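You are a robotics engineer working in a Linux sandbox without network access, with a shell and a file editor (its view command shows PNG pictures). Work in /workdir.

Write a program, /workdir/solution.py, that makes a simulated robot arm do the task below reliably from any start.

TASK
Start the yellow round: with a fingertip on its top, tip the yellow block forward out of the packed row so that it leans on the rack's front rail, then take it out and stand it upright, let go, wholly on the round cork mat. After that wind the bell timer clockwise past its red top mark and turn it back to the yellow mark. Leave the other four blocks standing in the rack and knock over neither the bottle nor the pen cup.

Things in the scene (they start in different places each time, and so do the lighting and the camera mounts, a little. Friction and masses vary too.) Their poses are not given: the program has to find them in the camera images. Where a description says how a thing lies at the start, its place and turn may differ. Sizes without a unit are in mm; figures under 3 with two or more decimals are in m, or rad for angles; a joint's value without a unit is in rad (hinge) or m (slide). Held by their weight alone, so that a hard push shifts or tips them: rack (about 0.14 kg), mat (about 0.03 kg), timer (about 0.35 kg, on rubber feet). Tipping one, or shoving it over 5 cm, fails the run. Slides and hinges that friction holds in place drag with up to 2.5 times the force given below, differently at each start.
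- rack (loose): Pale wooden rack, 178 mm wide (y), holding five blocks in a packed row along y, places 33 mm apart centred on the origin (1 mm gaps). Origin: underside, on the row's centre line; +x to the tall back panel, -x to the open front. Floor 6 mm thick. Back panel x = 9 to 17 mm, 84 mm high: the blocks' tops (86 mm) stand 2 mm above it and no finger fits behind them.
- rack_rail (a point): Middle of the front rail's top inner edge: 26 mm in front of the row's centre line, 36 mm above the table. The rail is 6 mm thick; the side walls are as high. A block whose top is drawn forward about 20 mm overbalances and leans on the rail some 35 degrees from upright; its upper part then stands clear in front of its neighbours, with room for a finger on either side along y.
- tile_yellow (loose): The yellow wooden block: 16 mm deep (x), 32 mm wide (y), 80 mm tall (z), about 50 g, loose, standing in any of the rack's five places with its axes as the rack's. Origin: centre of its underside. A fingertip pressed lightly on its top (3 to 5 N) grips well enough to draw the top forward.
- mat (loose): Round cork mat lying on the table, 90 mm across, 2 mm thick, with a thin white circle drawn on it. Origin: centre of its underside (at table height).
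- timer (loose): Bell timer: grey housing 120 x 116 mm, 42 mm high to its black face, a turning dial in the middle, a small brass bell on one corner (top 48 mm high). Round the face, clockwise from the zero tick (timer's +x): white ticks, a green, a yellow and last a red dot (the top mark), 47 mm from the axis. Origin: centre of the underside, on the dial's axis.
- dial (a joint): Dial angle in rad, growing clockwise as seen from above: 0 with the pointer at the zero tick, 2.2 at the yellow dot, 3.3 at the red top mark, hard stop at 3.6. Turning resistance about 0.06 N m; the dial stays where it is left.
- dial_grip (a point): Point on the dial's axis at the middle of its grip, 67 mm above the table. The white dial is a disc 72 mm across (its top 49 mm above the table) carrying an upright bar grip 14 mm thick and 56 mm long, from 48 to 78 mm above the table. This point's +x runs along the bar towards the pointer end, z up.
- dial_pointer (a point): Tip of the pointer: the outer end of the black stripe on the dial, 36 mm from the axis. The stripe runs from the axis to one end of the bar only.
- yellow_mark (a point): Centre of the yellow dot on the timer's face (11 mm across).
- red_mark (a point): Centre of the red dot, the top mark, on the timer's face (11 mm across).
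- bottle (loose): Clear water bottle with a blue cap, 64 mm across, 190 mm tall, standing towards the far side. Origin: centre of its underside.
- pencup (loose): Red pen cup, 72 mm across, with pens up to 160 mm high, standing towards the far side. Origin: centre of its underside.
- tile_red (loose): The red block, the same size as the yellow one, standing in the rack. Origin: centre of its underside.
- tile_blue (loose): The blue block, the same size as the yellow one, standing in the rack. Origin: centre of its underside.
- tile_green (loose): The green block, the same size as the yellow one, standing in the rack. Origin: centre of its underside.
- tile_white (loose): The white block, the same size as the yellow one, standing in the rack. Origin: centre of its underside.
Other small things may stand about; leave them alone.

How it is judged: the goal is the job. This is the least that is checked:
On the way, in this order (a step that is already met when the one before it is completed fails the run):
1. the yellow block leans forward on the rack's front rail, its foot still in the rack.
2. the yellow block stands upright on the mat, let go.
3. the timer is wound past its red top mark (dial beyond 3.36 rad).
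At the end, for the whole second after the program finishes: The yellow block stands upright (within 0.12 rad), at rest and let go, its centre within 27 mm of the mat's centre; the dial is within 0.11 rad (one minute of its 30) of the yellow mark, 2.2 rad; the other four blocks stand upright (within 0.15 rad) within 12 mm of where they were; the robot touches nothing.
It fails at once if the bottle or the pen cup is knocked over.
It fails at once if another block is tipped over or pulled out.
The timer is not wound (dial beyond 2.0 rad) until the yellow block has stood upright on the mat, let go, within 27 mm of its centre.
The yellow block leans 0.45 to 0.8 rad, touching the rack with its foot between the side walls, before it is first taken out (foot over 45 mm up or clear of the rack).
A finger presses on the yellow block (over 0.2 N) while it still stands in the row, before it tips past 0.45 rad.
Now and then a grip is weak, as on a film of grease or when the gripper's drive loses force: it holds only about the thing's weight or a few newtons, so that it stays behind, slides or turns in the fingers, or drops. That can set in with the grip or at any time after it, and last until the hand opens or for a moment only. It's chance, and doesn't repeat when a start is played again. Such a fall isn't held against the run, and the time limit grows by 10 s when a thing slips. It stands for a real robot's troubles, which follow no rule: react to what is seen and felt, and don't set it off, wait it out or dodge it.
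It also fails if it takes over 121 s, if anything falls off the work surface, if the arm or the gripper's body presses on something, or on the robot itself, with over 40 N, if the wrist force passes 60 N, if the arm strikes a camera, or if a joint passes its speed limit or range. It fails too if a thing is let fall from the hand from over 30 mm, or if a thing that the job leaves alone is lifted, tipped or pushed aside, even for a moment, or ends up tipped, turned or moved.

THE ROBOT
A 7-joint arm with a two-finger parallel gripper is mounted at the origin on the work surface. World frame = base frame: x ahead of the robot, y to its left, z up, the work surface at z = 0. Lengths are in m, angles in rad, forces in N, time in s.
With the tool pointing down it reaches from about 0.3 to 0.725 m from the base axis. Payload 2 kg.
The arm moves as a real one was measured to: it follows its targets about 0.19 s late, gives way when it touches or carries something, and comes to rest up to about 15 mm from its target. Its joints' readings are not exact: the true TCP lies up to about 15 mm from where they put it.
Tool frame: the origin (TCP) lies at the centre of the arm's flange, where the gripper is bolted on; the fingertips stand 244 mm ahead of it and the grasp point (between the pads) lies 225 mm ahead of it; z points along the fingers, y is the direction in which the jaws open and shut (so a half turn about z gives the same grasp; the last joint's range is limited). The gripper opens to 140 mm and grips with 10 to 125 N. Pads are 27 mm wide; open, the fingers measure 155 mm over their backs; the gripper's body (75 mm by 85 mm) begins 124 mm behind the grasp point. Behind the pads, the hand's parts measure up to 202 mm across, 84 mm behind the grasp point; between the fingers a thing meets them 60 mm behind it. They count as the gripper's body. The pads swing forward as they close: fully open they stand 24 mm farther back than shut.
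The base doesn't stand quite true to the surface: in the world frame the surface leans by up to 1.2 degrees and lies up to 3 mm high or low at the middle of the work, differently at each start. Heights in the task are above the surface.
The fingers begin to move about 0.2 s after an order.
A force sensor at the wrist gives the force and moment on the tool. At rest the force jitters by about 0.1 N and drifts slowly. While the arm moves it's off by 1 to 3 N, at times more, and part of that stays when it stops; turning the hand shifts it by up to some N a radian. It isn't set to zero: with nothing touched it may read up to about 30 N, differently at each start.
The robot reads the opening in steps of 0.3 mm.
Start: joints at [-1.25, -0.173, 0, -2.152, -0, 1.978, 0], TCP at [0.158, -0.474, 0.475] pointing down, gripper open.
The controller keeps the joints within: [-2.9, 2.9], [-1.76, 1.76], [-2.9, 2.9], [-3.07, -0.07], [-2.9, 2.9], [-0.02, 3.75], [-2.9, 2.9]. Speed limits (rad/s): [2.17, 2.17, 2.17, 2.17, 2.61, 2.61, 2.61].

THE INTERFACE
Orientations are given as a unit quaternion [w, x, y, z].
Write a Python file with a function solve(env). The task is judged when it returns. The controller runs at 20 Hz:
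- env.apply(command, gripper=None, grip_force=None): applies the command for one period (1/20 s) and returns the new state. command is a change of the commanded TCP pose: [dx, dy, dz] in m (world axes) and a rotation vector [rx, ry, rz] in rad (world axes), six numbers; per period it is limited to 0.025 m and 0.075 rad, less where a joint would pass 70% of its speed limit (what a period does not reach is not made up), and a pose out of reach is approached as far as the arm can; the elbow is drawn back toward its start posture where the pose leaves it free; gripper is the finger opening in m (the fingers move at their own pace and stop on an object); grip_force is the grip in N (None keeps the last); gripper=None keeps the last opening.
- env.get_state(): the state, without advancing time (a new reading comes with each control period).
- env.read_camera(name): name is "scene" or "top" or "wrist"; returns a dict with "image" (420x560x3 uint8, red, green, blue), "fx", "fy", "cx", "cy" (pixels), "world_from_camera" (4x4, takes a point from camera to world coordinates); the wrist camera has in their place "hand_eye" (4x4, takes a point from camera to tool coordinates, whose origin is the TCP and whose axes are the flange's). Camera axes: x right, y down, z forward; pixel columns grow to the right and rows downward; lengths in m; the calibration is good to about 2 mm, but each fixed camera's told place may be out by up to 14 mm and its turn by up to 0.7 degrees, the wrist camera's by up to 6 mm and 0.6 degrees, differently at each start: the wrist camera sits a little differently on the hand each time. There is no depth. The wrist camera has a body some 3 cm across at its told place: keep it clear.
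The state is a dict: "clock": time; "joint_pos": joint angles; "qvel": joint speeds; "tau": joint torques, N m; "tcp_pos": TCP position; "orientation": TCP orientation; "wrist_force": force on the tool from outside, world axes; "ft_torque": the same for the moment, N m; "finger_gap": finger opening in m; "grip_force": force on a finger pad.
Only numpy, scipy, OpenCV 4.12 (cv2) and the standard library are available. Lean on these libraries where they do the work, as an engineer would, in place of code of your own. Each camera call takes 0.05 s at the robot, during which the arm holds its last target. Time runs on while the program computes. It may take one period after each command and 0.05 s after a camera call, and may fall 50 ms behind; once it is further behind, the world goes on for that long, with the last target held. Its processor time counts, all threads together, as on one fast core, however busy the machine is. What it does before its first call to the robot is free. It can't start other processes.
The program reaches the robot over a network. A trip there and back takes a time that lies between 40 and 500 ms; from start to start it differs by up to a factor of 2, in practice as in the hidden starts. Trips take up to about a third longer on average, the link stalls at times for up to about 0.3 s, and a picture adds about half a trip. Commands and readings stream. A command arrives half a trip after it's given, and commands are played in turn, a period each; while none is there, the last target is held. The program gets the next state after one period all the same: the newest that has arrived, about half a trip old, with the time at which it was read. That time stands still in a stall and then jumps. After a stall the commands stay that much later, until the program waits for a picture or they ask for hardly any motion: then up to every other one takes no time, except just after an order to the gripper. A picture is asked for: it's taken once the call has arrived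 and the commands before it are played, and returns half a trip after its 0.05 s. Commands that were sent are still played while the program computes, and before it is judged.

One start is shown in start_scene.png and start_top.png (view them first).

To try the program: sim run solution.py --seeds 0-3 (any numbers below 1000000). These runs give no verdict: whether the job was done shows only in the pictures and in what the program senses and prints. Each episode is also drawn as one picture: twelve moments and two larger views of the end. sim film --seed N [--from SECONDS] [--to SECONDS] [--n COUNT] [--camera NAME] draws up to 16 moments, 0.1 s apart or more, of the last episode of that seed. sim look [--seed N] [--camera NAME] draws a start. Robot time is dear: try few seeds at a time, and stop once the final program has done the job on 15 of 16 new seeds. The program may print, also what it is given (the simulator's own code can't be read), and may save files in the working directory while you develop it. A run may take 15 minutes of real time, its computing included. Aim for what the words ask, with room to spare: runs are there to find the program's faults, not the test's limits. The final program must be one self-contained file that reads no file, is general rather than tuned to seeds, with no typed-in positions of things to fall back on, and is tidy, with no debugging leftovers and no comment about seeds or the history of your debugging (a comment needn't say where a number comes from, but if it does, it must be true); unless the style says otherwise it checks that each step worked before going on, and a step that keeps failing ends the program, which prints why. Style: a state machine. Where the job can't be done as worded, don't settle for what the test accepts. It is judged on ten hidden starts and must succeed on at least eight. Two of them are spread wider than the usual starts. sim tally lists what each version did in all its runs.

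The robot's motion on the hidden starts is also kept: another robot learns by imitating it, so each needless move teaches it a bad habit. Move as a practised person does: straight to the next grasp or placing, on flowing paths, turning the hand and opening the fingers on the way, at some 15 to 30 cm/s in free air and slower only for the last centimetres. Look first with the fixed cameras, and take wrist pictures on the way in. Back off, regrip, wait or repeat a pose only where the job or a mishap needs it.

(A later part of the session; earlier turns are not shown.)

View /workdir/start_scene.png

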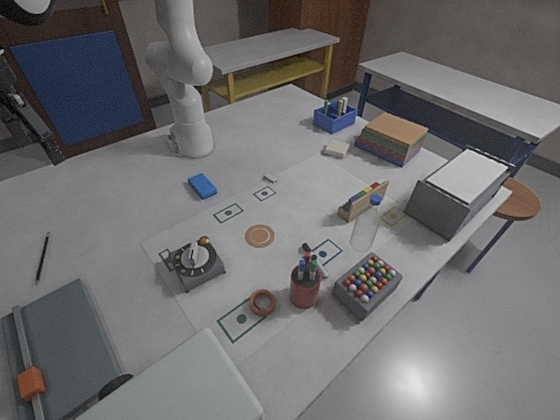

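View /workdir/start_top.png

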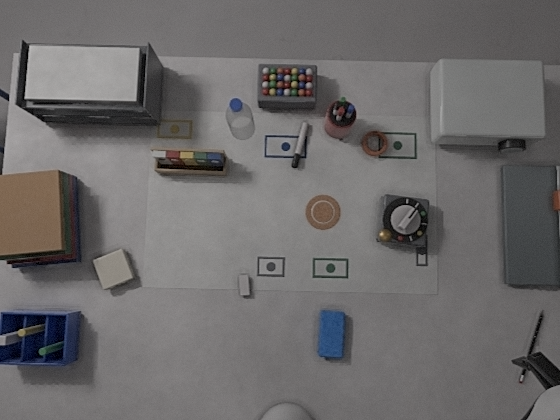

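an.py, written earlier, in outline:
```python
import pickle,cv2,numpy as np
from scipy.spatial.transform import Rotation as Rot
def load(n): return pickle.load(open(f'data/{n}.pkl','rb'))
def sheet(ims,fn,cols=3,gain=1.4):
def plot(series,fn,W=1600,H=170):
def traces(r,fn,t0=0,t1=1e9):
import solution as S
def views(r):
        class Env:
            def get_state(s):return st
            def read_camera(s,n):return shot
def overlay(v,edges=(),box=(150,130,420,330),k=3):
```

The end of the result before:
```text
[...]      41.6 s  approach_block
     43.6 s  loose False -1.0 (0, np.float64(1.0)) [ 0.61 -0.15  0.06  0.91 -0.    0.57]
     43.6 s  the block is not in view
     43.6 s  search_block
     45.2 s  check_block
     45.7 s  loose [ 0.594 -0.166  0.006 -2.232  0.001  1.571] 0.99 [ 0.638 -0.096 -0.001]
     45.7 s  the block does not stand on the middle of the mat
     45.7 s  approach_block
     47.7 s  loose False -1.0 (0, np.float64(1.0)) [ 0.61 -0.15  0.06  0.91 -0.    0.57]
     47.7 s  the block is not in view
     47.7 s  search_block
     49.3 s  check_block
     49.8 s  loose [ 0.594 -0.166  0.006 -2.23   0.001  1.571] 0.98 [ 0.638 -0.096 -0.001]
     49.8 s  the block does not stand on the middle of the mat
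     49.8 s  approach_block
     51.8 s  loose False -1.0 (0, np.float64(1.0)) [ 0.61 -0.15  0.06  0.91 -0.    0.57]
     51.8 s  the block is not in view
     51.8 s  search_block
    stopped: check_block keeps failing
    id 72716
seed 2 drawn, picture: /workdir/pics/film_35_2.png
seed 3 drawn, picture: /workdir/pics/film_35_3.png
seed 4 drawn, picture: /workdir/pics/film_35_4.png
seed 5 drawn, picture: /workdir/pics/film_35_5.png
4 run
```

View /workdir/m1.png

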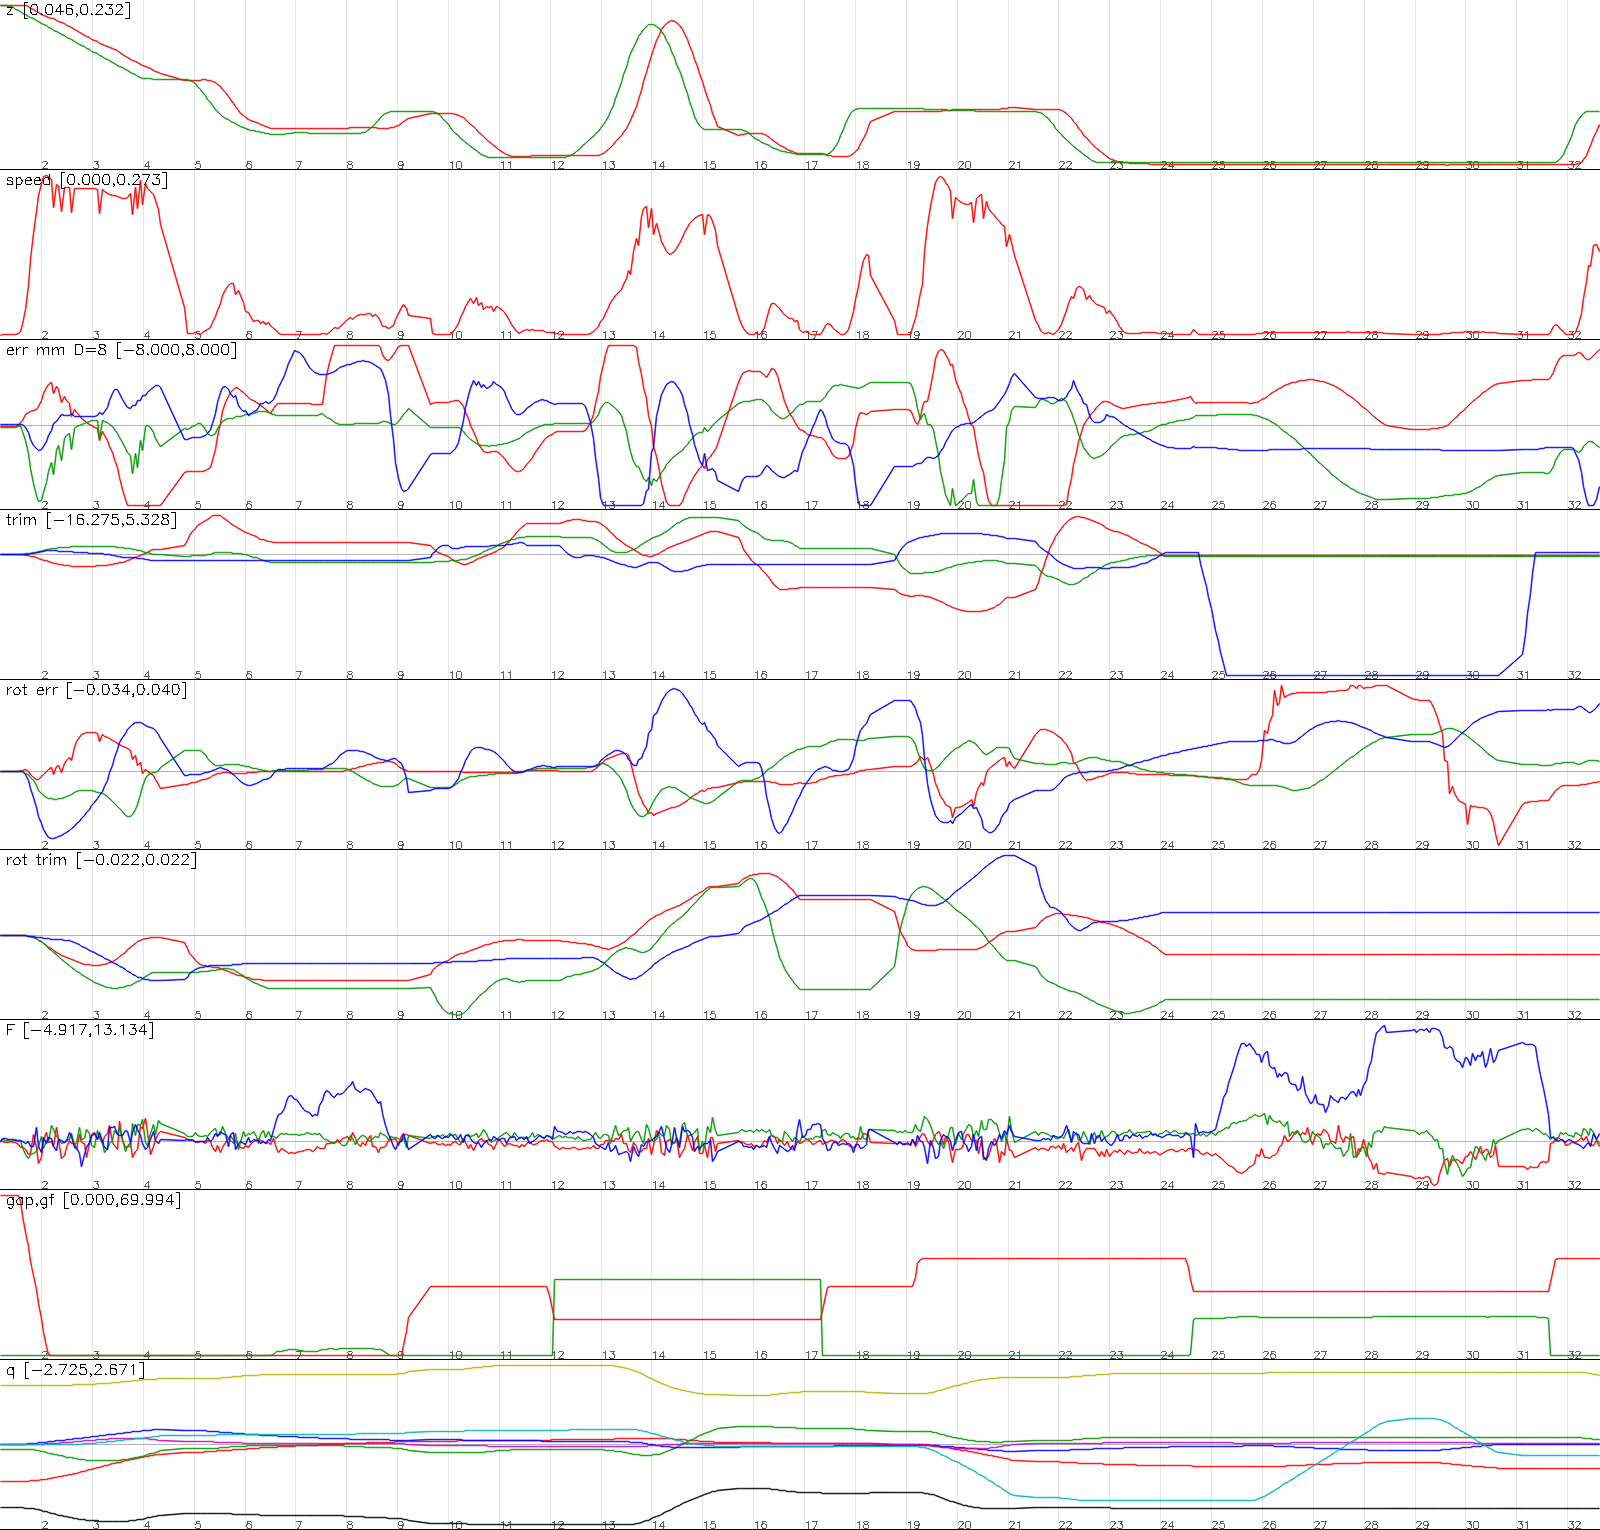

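```bash
cd /workdir; python3 - <<'E'
from an import *
def hue(v):
    c=cv2.GaussianBlur(v.rgb,(0,0),.8);R,G,B=np.moveaxis(c,-1,0);h=(G-B)/np.maximum(R-B,.02)*((R-B)/(R+.05)>.1)
    return cv2.applyColorMap(np.uint8(np.clip((h-.3)/.6,0,1)*255),cv2.COLORMAP_JET)
ims=[]
for n,ks in(('c_3',(3,4,5,6,7)),('c_4',(3,4,5,6,6)),('c_5',(3,4,5,6,7)),('c_5',(8,9,10,12,13))):
    V=views(load(n))
    ims+=[V[k].shot['image'][150:320,180:400,::-1] for k in ks]
    if ks[0]==3: ims+=[hue(V[k])[150:320,180:400] for k in ks]
sheet([cv2.resize(i,None,fx=1.6,fy=1.6,interpolation=cv2.INTER_CUBIC) for i in ims],'m0.png',5,1.2)
E
```

View /workdir/m0.png

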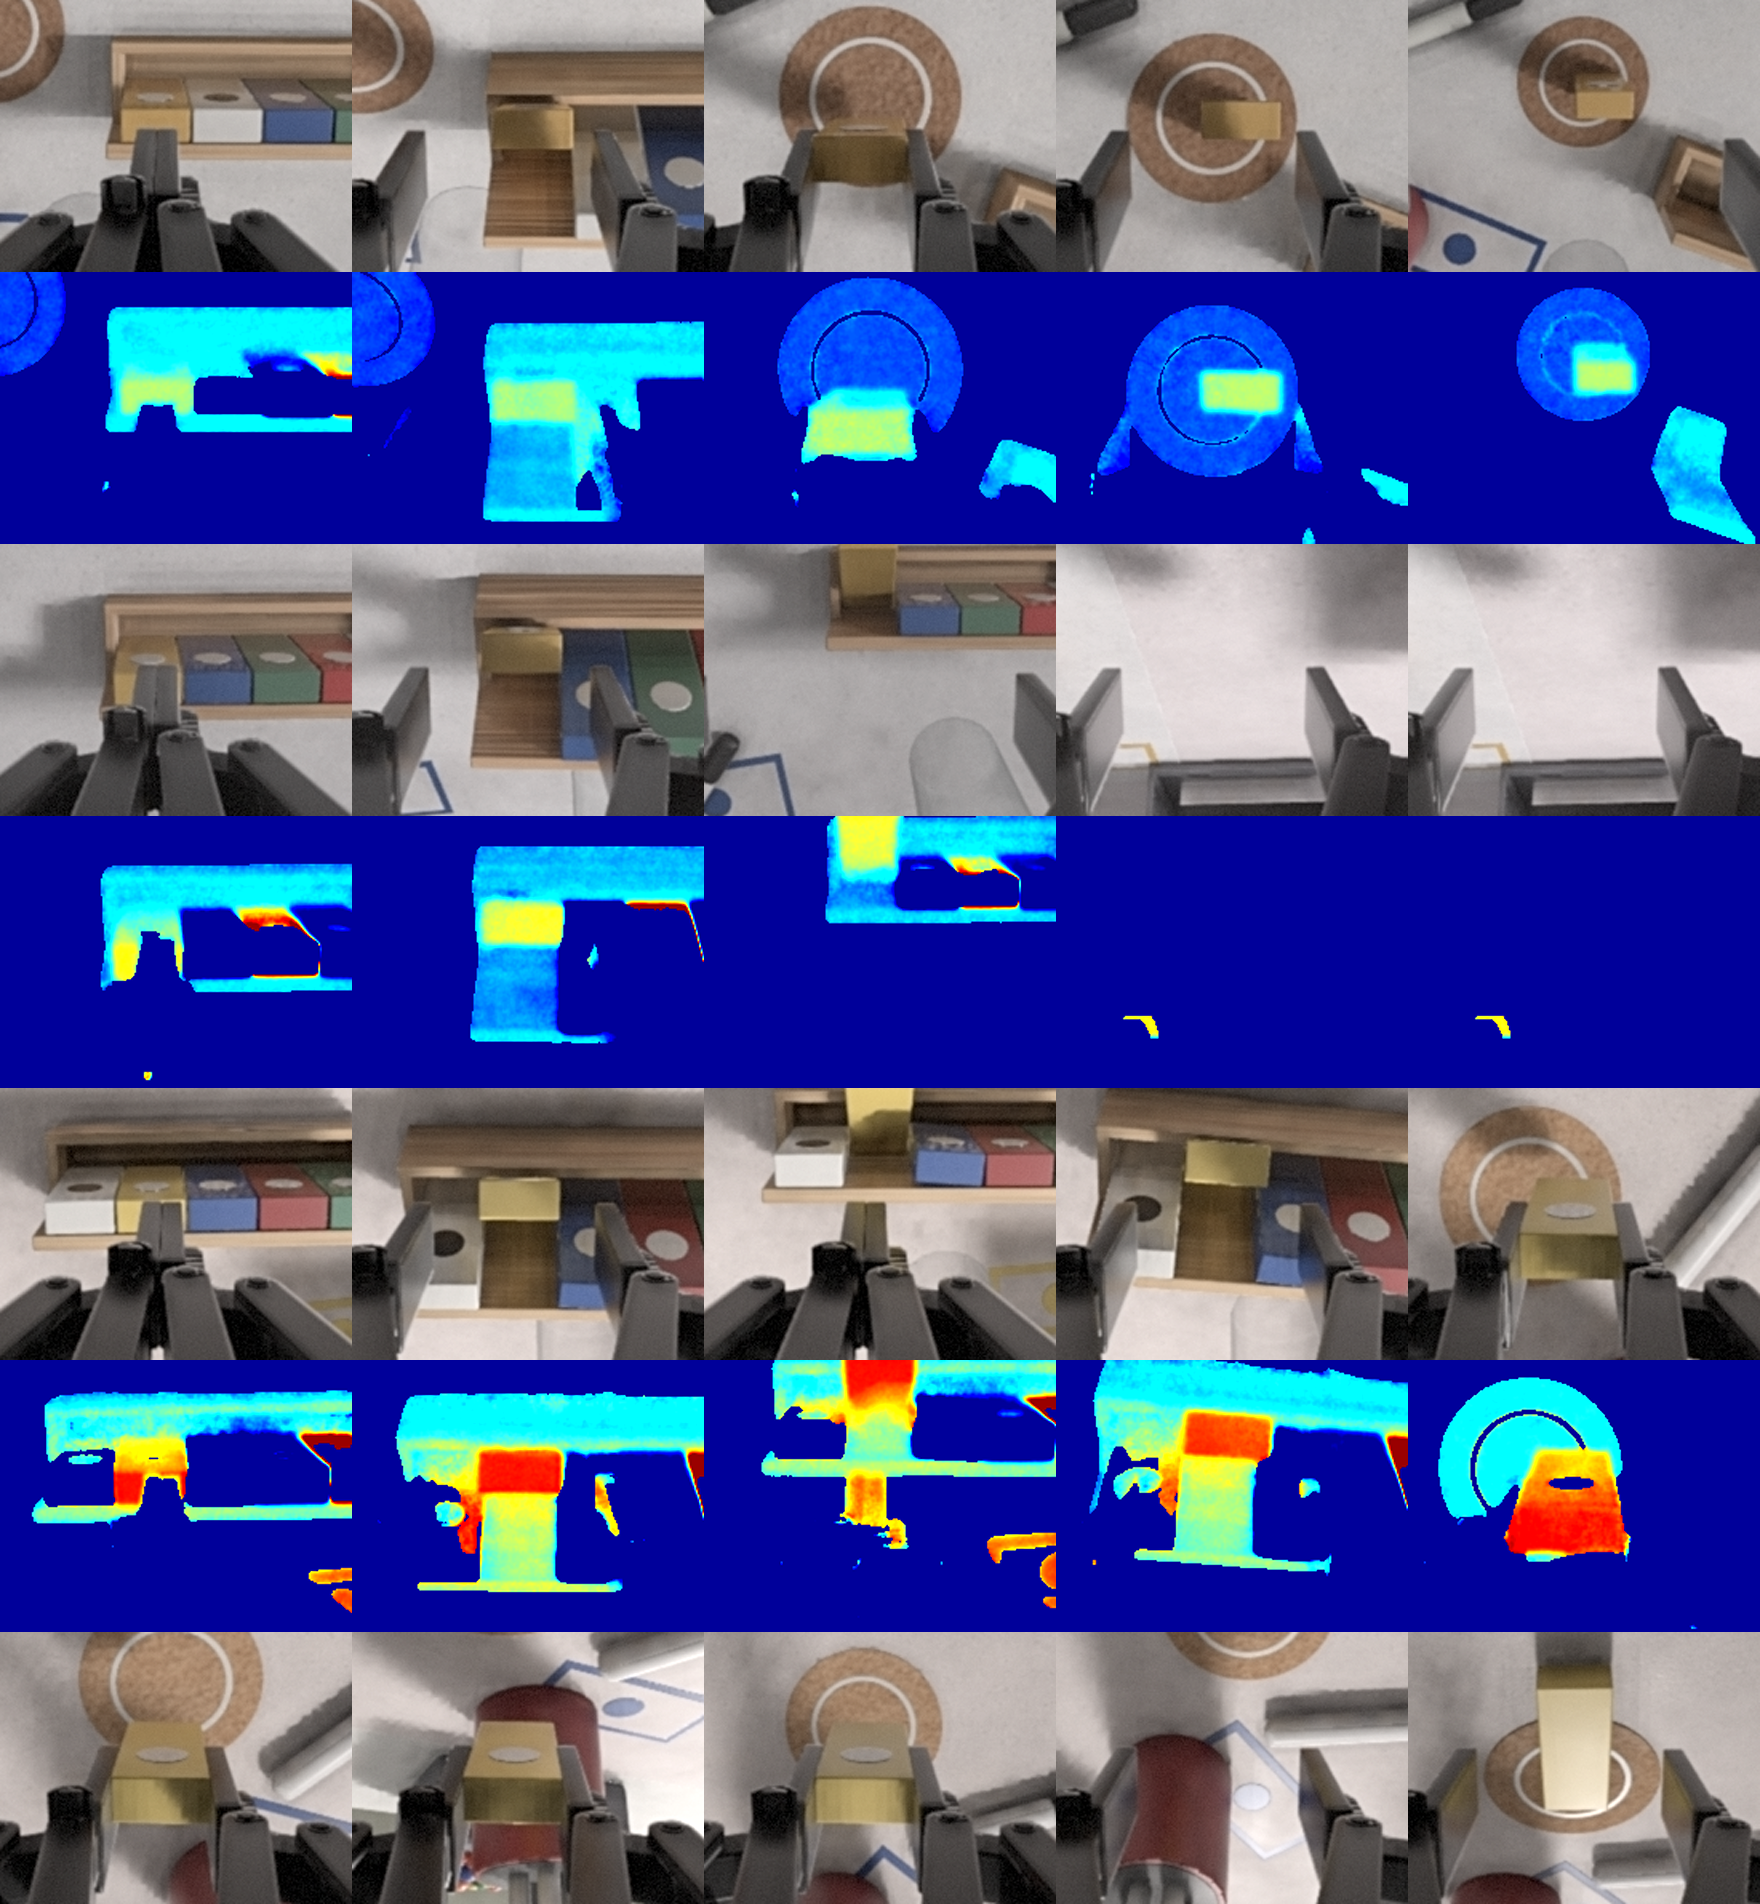

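```bash
cd /workdir; cat > t6.py <<'E'
from an import *
import re
RUNS=[]
for tag in 'bc':
    t=open(f'log_{tag}.txt').read()
    for blk in re.split(r'(?m)^(?=seed \d+:)',t):
        m=re.match(r'seed (\d+):.*?rack \[(.*?)\] \[.*?\] (\d).*?touch (\S+)',blk,re.S)
        if m: RUNS.append((f'{tag}_{m[1]}',np.array(m[2].split(),float),int(m[3]),float(m[4])))
if __name__=='__main__':
  ims=[]
  for n,rack,slot,dz in RUNS:
    r=load(n);V=views(r)
    print(n,'touch',dz,[ (lambda c:tuple((c/c[1])[[0,2]].round(3).tolist()))(np.median(v.shot['image'].astype(float)[v.rgb.mean(-1)>.2]/v.rgb[v.rgb.mean(-1)>.2].clip(1e-3),0)) for v in V[2:9]])
    v=V[4];rk=rack+[0,0,dz,0,0,0]
    E=np.concatenate([S.rack_edges(),S.polyline([[-.032,-.089,0],[-.032,.089,0]],.004)])
    E=E[~((abs(E[:,0,1]-S.SLOTS[slot])<.0162)&(E[:,0,2]<.085)|(abs(E[:,0,1]-S.SLOTS[slot])<.016)&(E[:,0,2]>.085))]
    c=cv2.GaussianBlur(v.rgb,(0,0),1);cl=cv2.erode(v.clear,np.ones((5,5)))
    G=[np.minimum(np.linalg.norm(cv2.Sobel(c,-1,*d),axis=-1),1.0)*cl for d in((1,0),(0,1))]
    W=S.carried(S.placed(rk),E);hor=abs(E[:,1,1])>.9
    g=S.combinations(np.arange(-.02,.0201,.001),np.arange(-.015,.0151,.001),np.arange(-.015,.0151,.002))
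    sc=0
    for Gi,m in zip(G,(~hor,hor)): sc=sc+v.read(Gi,v.project(W[m,0][::2]+(g@S.placed(rk)[:3,:3].T)[:,None])).sum(1)
    b=g[sc.argmax()];x0=rk+np.r_[S.placed(rk)[:3,:3]@b,0,0,0]
    x,a=S.fit_edges(v,lambda x:S.carried(S.placed(x),E),x0,[.003]*3+[.01]*3,(3,2))
    print('   shift',b*1e3,S.pose_of(np.linalg.inv(S.placed(rk))@S.placed(x))*1e3,a,'pitch',S.pose_of(v.hand)[5])
    ims.append(overlay(v,[S.carried(S.placed(x),E)],(160,170,420,330),2))
  sheet(ims,'m0.png',3,1.3)
  traces(load('c_3'),'m1.png',22,38)
E
python3 t6.py
```

View /workdir/m0.png

View /workdir/m1.png

```text
b_0 touch 0.0045 [(1.024, 0.968), (1.021, 0.979), (1.019, 0.987), (1.026, 0.987), (1.026, 0.987), (1.019, 0.987), (1.02, 0.987)]
   shift [-7.  9.  1.] [-7.5145  9.8418  2.6358  4.0149  6.4046 16.8084] 0.8292248184758759 pitch 0.5357808865578431
b_1 touch 0.0006 [(1.025, 1.0), (1.025, 0.994), (1.023, 0.994), (1.033, 0.987), (1.034, 0.986), (1.019, 0.994), (1.025, 1.0)]
   shift [-4.  7.  5.] [-4.3633  6.047   6.5965  4.2524  1.6356 14.6135] 0.6149087738347894 pitch 0.30570646173408156
b_2 touch 0.0043 [(1.024, 1.0), (1.014, 0.986), (1.019, 0.987), (1.02, 0.986), (1.014, 0.979), (1.02, 0.993), (1.026, 1.0)]
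   shift [-5.  3. -1.] [-4.8512  2.479  -0.2892 -1.2533 -1.2334  7.1657] 0.8392820759784401 pitch 0.11831045924911948
c_2 touch 0.0038 [(1.024, 1.0), (1.014, 0.98), (1.019, 0.987), (1.014, 0.98), (1.014, 0.98), (1.02, 1.0), (1.02, 0.993)]
   shift [-4.  2. -1.] [-3.8202  1.6917  0.0706 -0.2348 -1.8882 13.7638] 0.8356807511737089 pitch 0.1474150409607847
c_3 touch 0.0038 [(1.024, 0.967), (1.019, 0.987), (1.018, 0.988), (1.02, 0.993), (1.021, 0.993), (1.021, 0.993), (1.019, 0.994)]
   shift [-6. 10.  5.] [-5.3045  9.5762  5.8632 14.441   2.7226 26.0066] 0.9107743762731733 pitch 0.4710731405927431
c_4 touch 0.0042 [(1.049, 1.0), (1.026, 1.0), (1.025, 1.0), (1.021, 1.0), (1.033, 0.993)]
   shift [-9.  8.  3.] [-9.1254  6.5588  5.1335 -1.3385 -6.1439 25.8495] 0.781552452094836 pitch 0.48872605209601444
c_5 touch 0.0021 [(1.016, 0.967), (1.047, 0.976), (1.052, 0.983), (1.047, 0.983), (1.045, 0.977), (1.058, 0.981), (1.052, 0.981)]
   shift [-9.  7.  5.] [-7.8144  7.4042  4.1807 -1.2248 -0.8007  1.3564] 0.8189673938762955 pitch 0.4520972812489825
```

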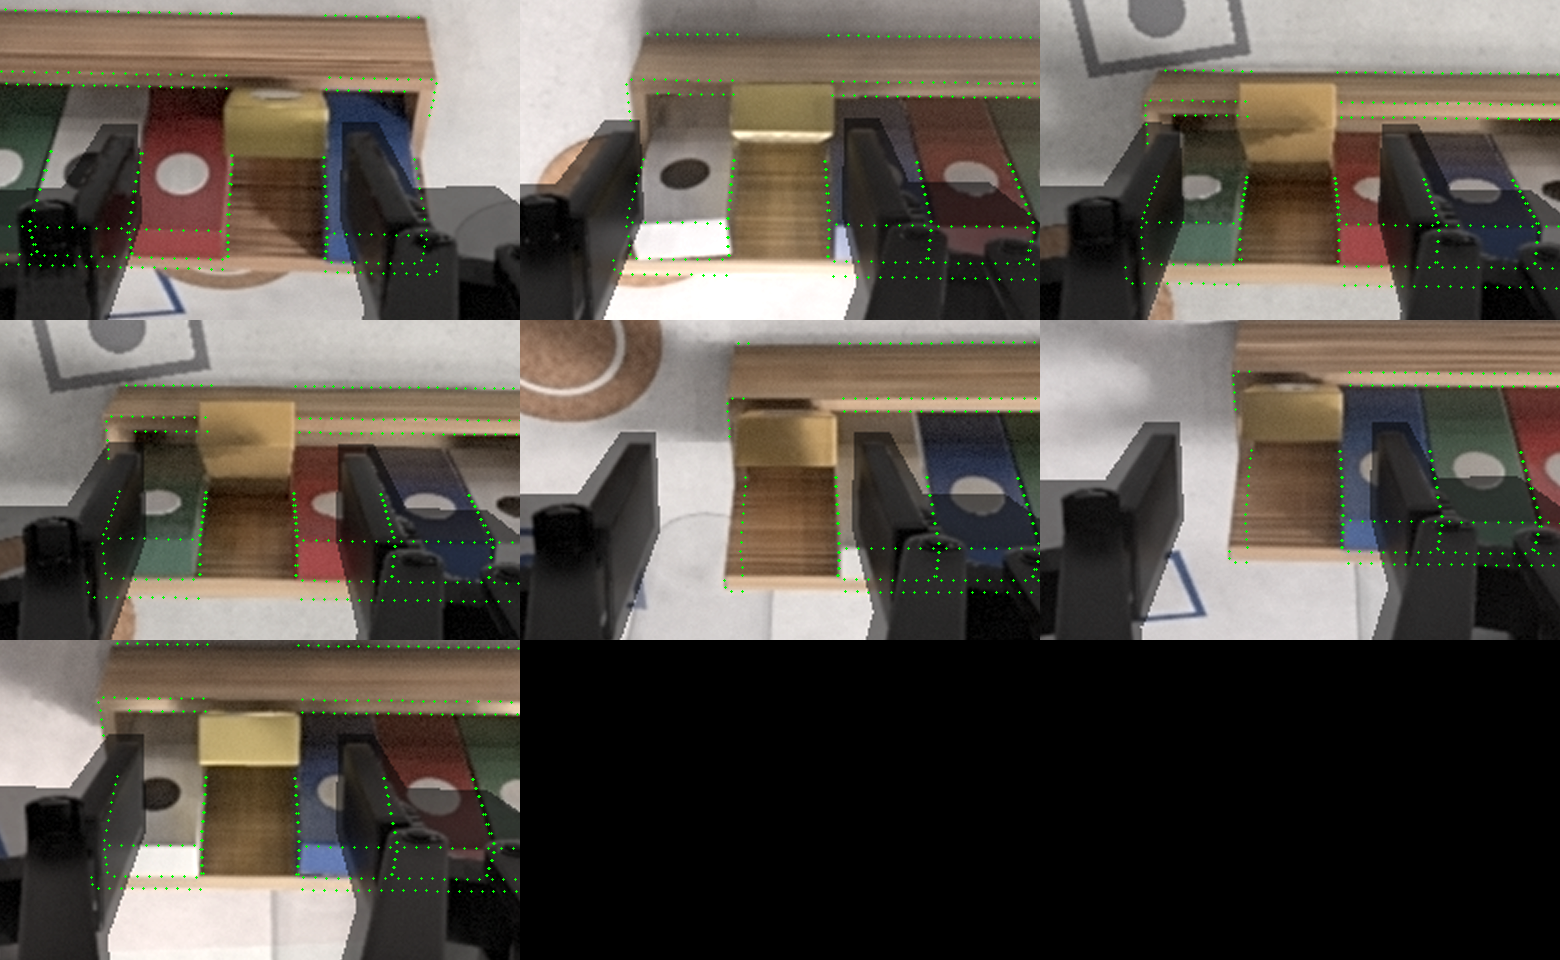

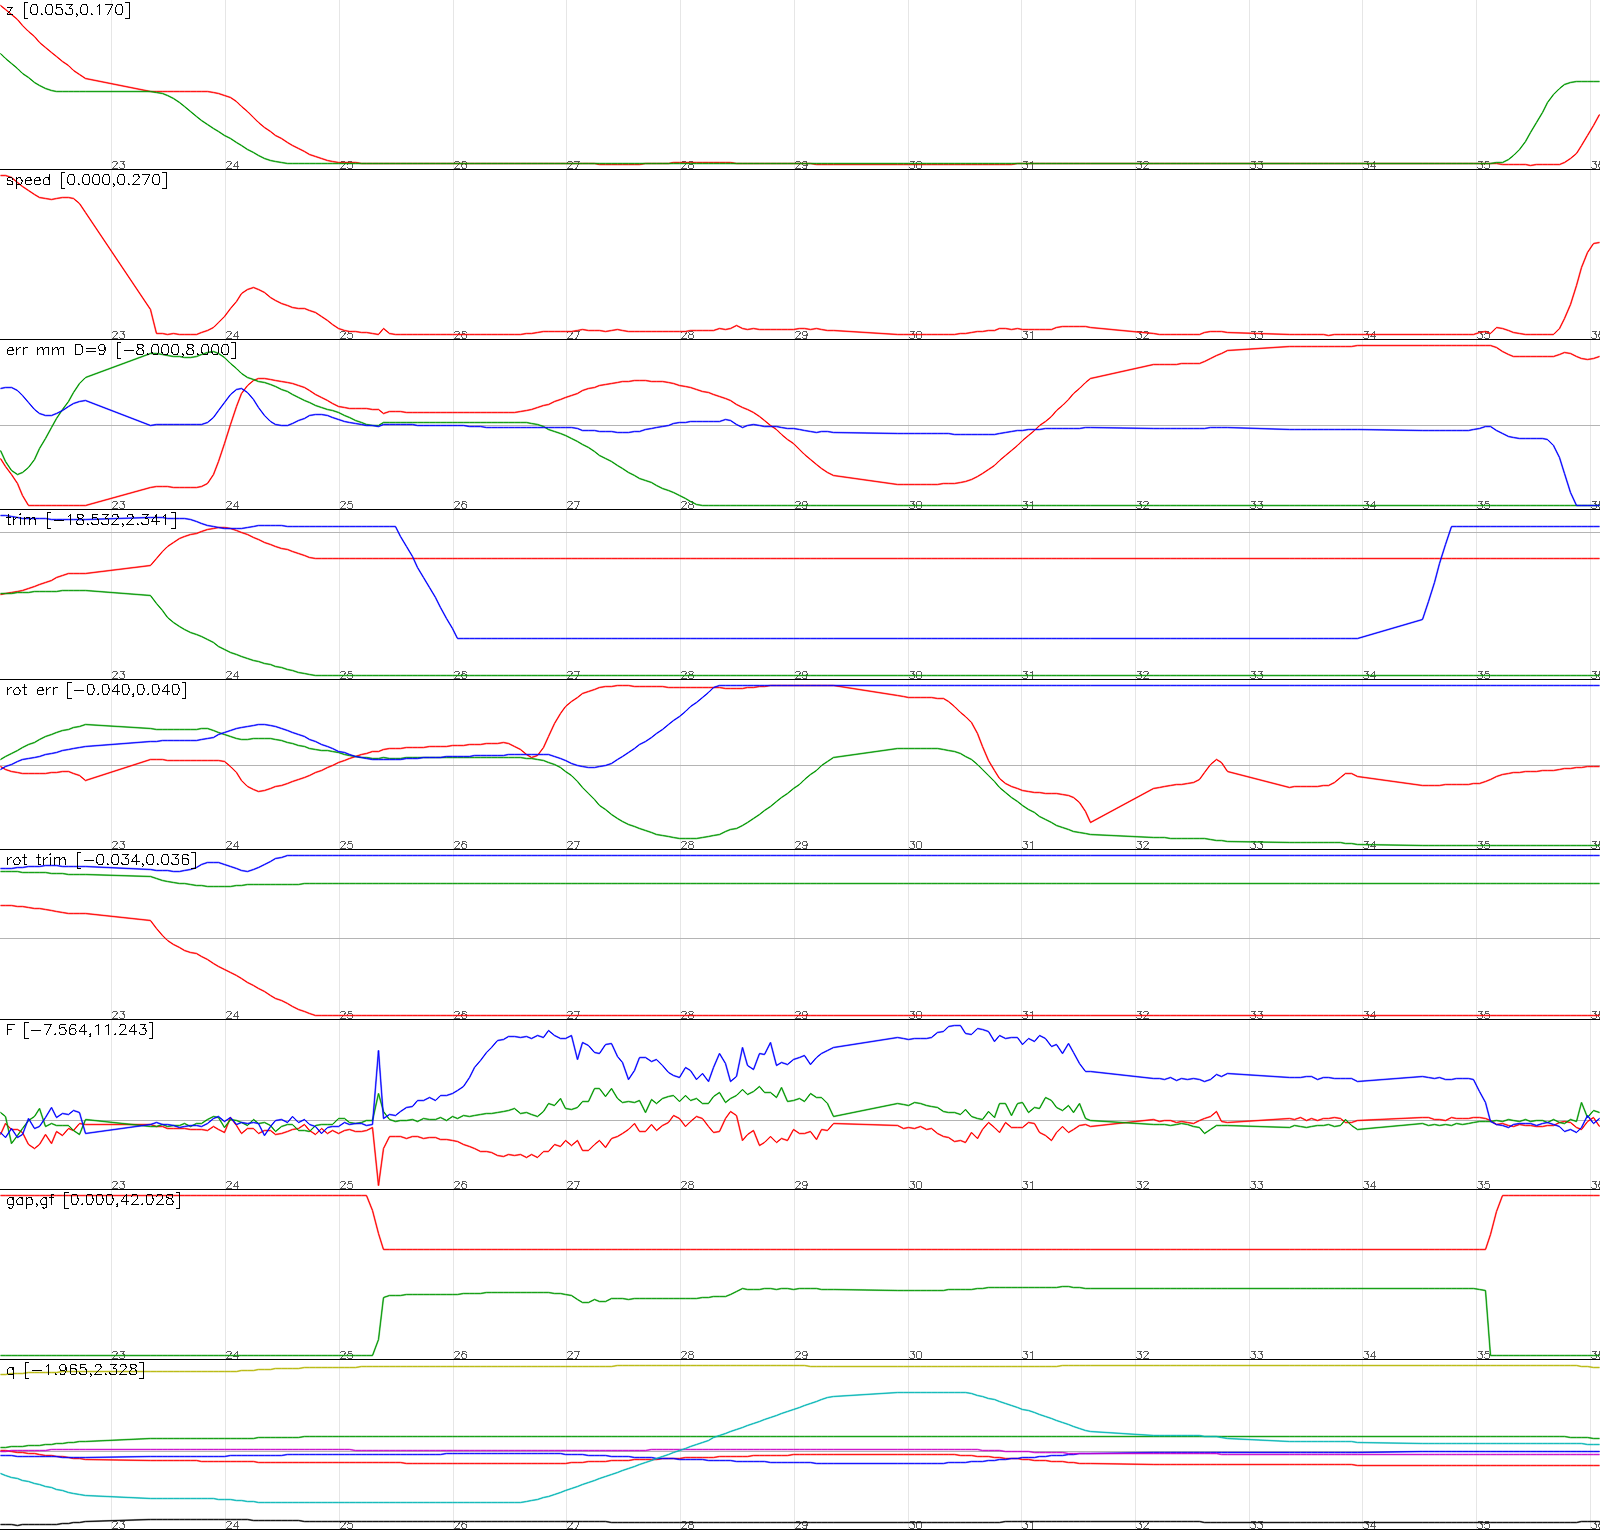

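```bash
cd /workdir; python3 - <<'E'
from an import *
lim=np.array([2.17]*4+[2.61]*3);ser=[]
for n in('b_0','c_2','c_3','c_4','c_5'):
    r=load(n);L=r['log'][:len(r['notes'])];t=np.array([l[2]['clock'] for l in L]);m=t<30
    ser.append((n,t[m],np.array([l[2]['qvel'] for l in L])[m]/lim))
    ser.append((n+'trim',t[m],np.array([x[1]*[1e3,1e3,1e3,300,300,300] for x in r['notes']])[m]))
plot(ser,'m1.png',H=150)
E
```

View /workdir/m1.png

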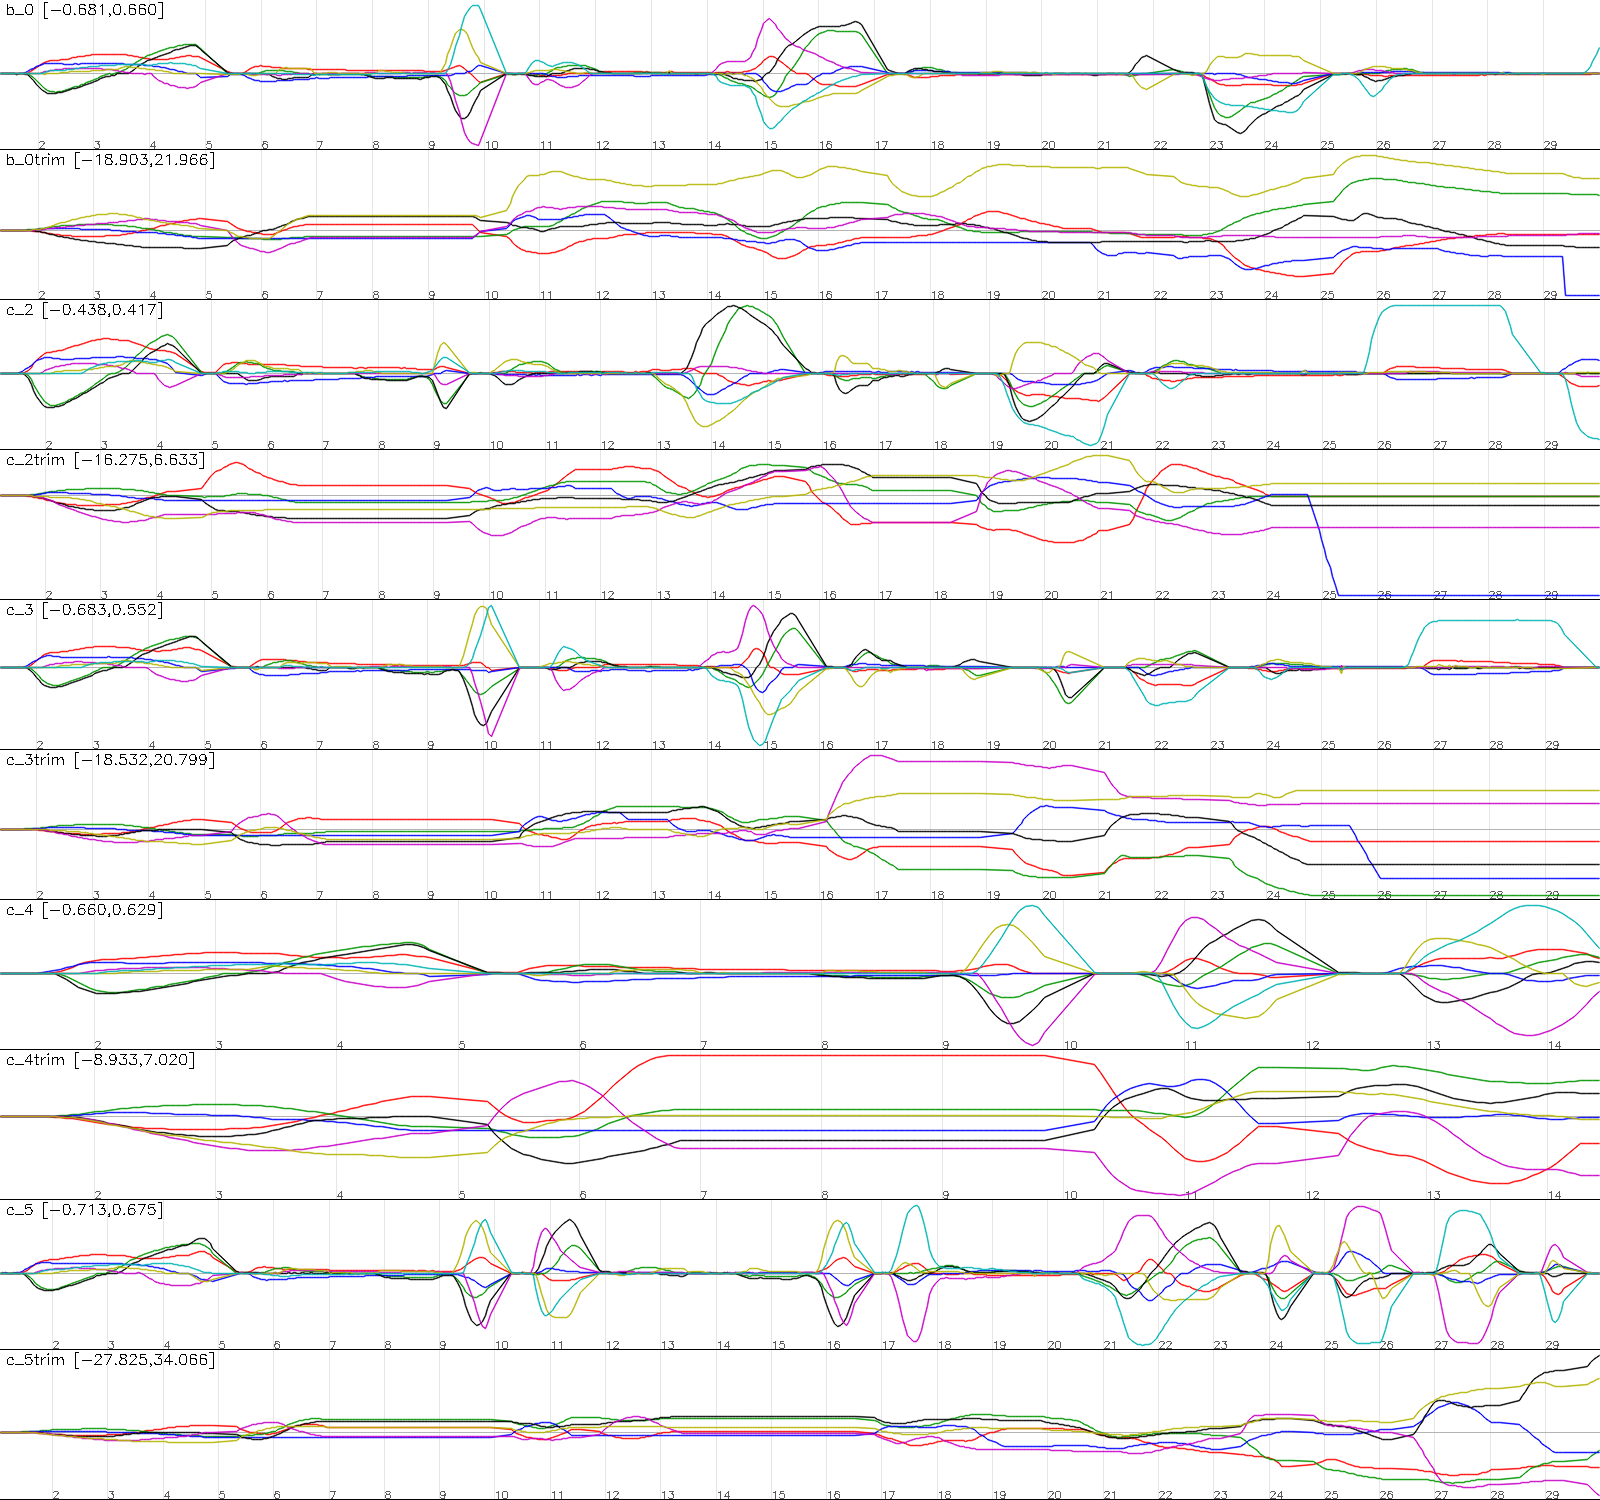

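```bash
cd /workdir; cat > t7.py <<'E'
from an import *
DH=[(0,.333,0),(0,0,-1),(0,.316,1),(.0825,0,1),(-.0825,.384,-1),(0,0,1),(.088,.107,1)]
LINK=[]
for a,d,k in DH:
    T=S.frame([a,0,0],Rot.from_euler('x',k*np.pi/2).as_matrix())@S.frame([0,0,d]);LINK.append(T)
def fk(q):
    T=np.eye(4);F=[]
    for L,a in zip(LINK,q):
        c,s=np.cos(a),np.sin(a);T=T@L@np.array([[c,-s,0,0],[s,c,0,0],[0,0,1,0],[0,0,0,1]]);F.append(T)
    F=np.array(F);z=F[:,:3,2];return T,np.r_[np.cross(z,T[:3,3]-F[:,:3,3]).T,z.T]
q0=np.array([-1.25,-.173,0,-2.152,0,1.978,0])
def sim(r,k,lam,N,mask=1,iters=1):
    q=q0.copy();T=fk(q)[0];Q=[]
    for c,_,_ in r['log'][:N]:
        T=S.frame(T[:3,3]+c[:3],Rot.from_rotvec(c[3:]).as_matrix()@T[:3,:3])
        for i in range(2):
            A,J=fk(q);e=np.r_[T[:3,3]-A[:3,3],S.turn_between(A,T)]
            P=J.T@np.linalg.inv(J@J.T+lam**2*np.eye(6));q=q+P@e+(i==0)*(np.eye(7)-P@J)@(k*(q0-q)*mask)
        Q.append(q)
    return np.array(Q)
if __name__=='__main__':
    r=load('c_2');s=r['log'][300][2];print(fk(s['joint_pos'])[0][:3,3],s['tcp_pos'],Rot.from_matrix(fk(s['joint_pos'])[0][:3,:3]).as_quat(scalar_first=True),s['orientation'])
    for n,N in(('p1_2',690),('c_2',520),('c_3',240)):
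        r=load(n);M=np.array([l[2]['joint_pos'] for l in r['log'][:N]]);idx=np.maximum(np.arange(N)-8,0)
        for p in r['pics']: idx[p[3]:]=np.maximum(idx[p[3]:],p[3]-1)
        for mn,mask in(('all',1),('q3',np.eye(7)[2]),('no7',1-np.eye(7)[6]),('no17',1-np.eye(7)[6]-np.eye(7)[0])):
            print(n,mn,[(k,round(float(np.sqrt(((sim(r,k,.01,N,mask)[idx]-M)**2).mean())),3)) for k in(0,.02,.05,.1,.2)])
E
python3 t7.py
```

```text
[ 0.6335 -0.0238  0.285 ] [ 0.6335 -0.0238  0.2851] [-0.0024  0.981   0.018  -0.193 ] [-0.0024  0.981   0.018  -0.193 ]
p1_2 all [(0, 0.297), (0.02, 0.276), (0.05, 0.278), (0.1, 0.28), (0.2, 0.28)]
p1_2 q3 [(0, 0.297), (0.02, 0.057), (0.05, 0.028), (0.1, 0.059), (0.2, 0.079)]
p1_2 no7 [(0, 0.297), (0.02, 0.271), (0.05, 0.272), (0.1, 0.274), (0.2, 0.274)]
p1_2 no17 [(0, 0.297), (0.02, 0.047), (0.05, 0.031), (0.1, 0.061), (0.2, 0.079)]
c_2 all [(0, 0.31), (0.02, 0.266), (0.05, 0.268), (0.1, 0.269), (0.2, 0.27)]
c_2 q3 [(0, 0.31), (0.02, 0.06), (0.05, 0.032), (0.1, 0.064), (0.2, 0.085)]
c_2 no7 [(0, 0.31), (0.02, 0.245), (0.05, 0.241), (0.1, 0.242), (0.2, 0.243)]
c_2 no17 [(0, 0.31), (0.02, 0.051), (0.05, 0.036), (0.1, 0.068), (0.2, 0.087)]
c_3 all [(0, 0.329), (0.02, 0.248), (0.05, 0.241), (0.1, 0.24), (0.2, 0.245)]
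c_3 q3 [(0, 0.329), (0.02, 0.083), (0.05, 0.036), (0.1, 0.074), (0.2, 0.099)]
c_3 no7 [(0, 0.329), (0.02, 0.265), (0.05, 0.257), (0.1, 0.255), (0.2, 0.254)]
c_3 no17 [(0, 0.329), (0.02, 0.058), (0.05, 0.047), (0.1, 0.085), (0.2, 0.109)]
```

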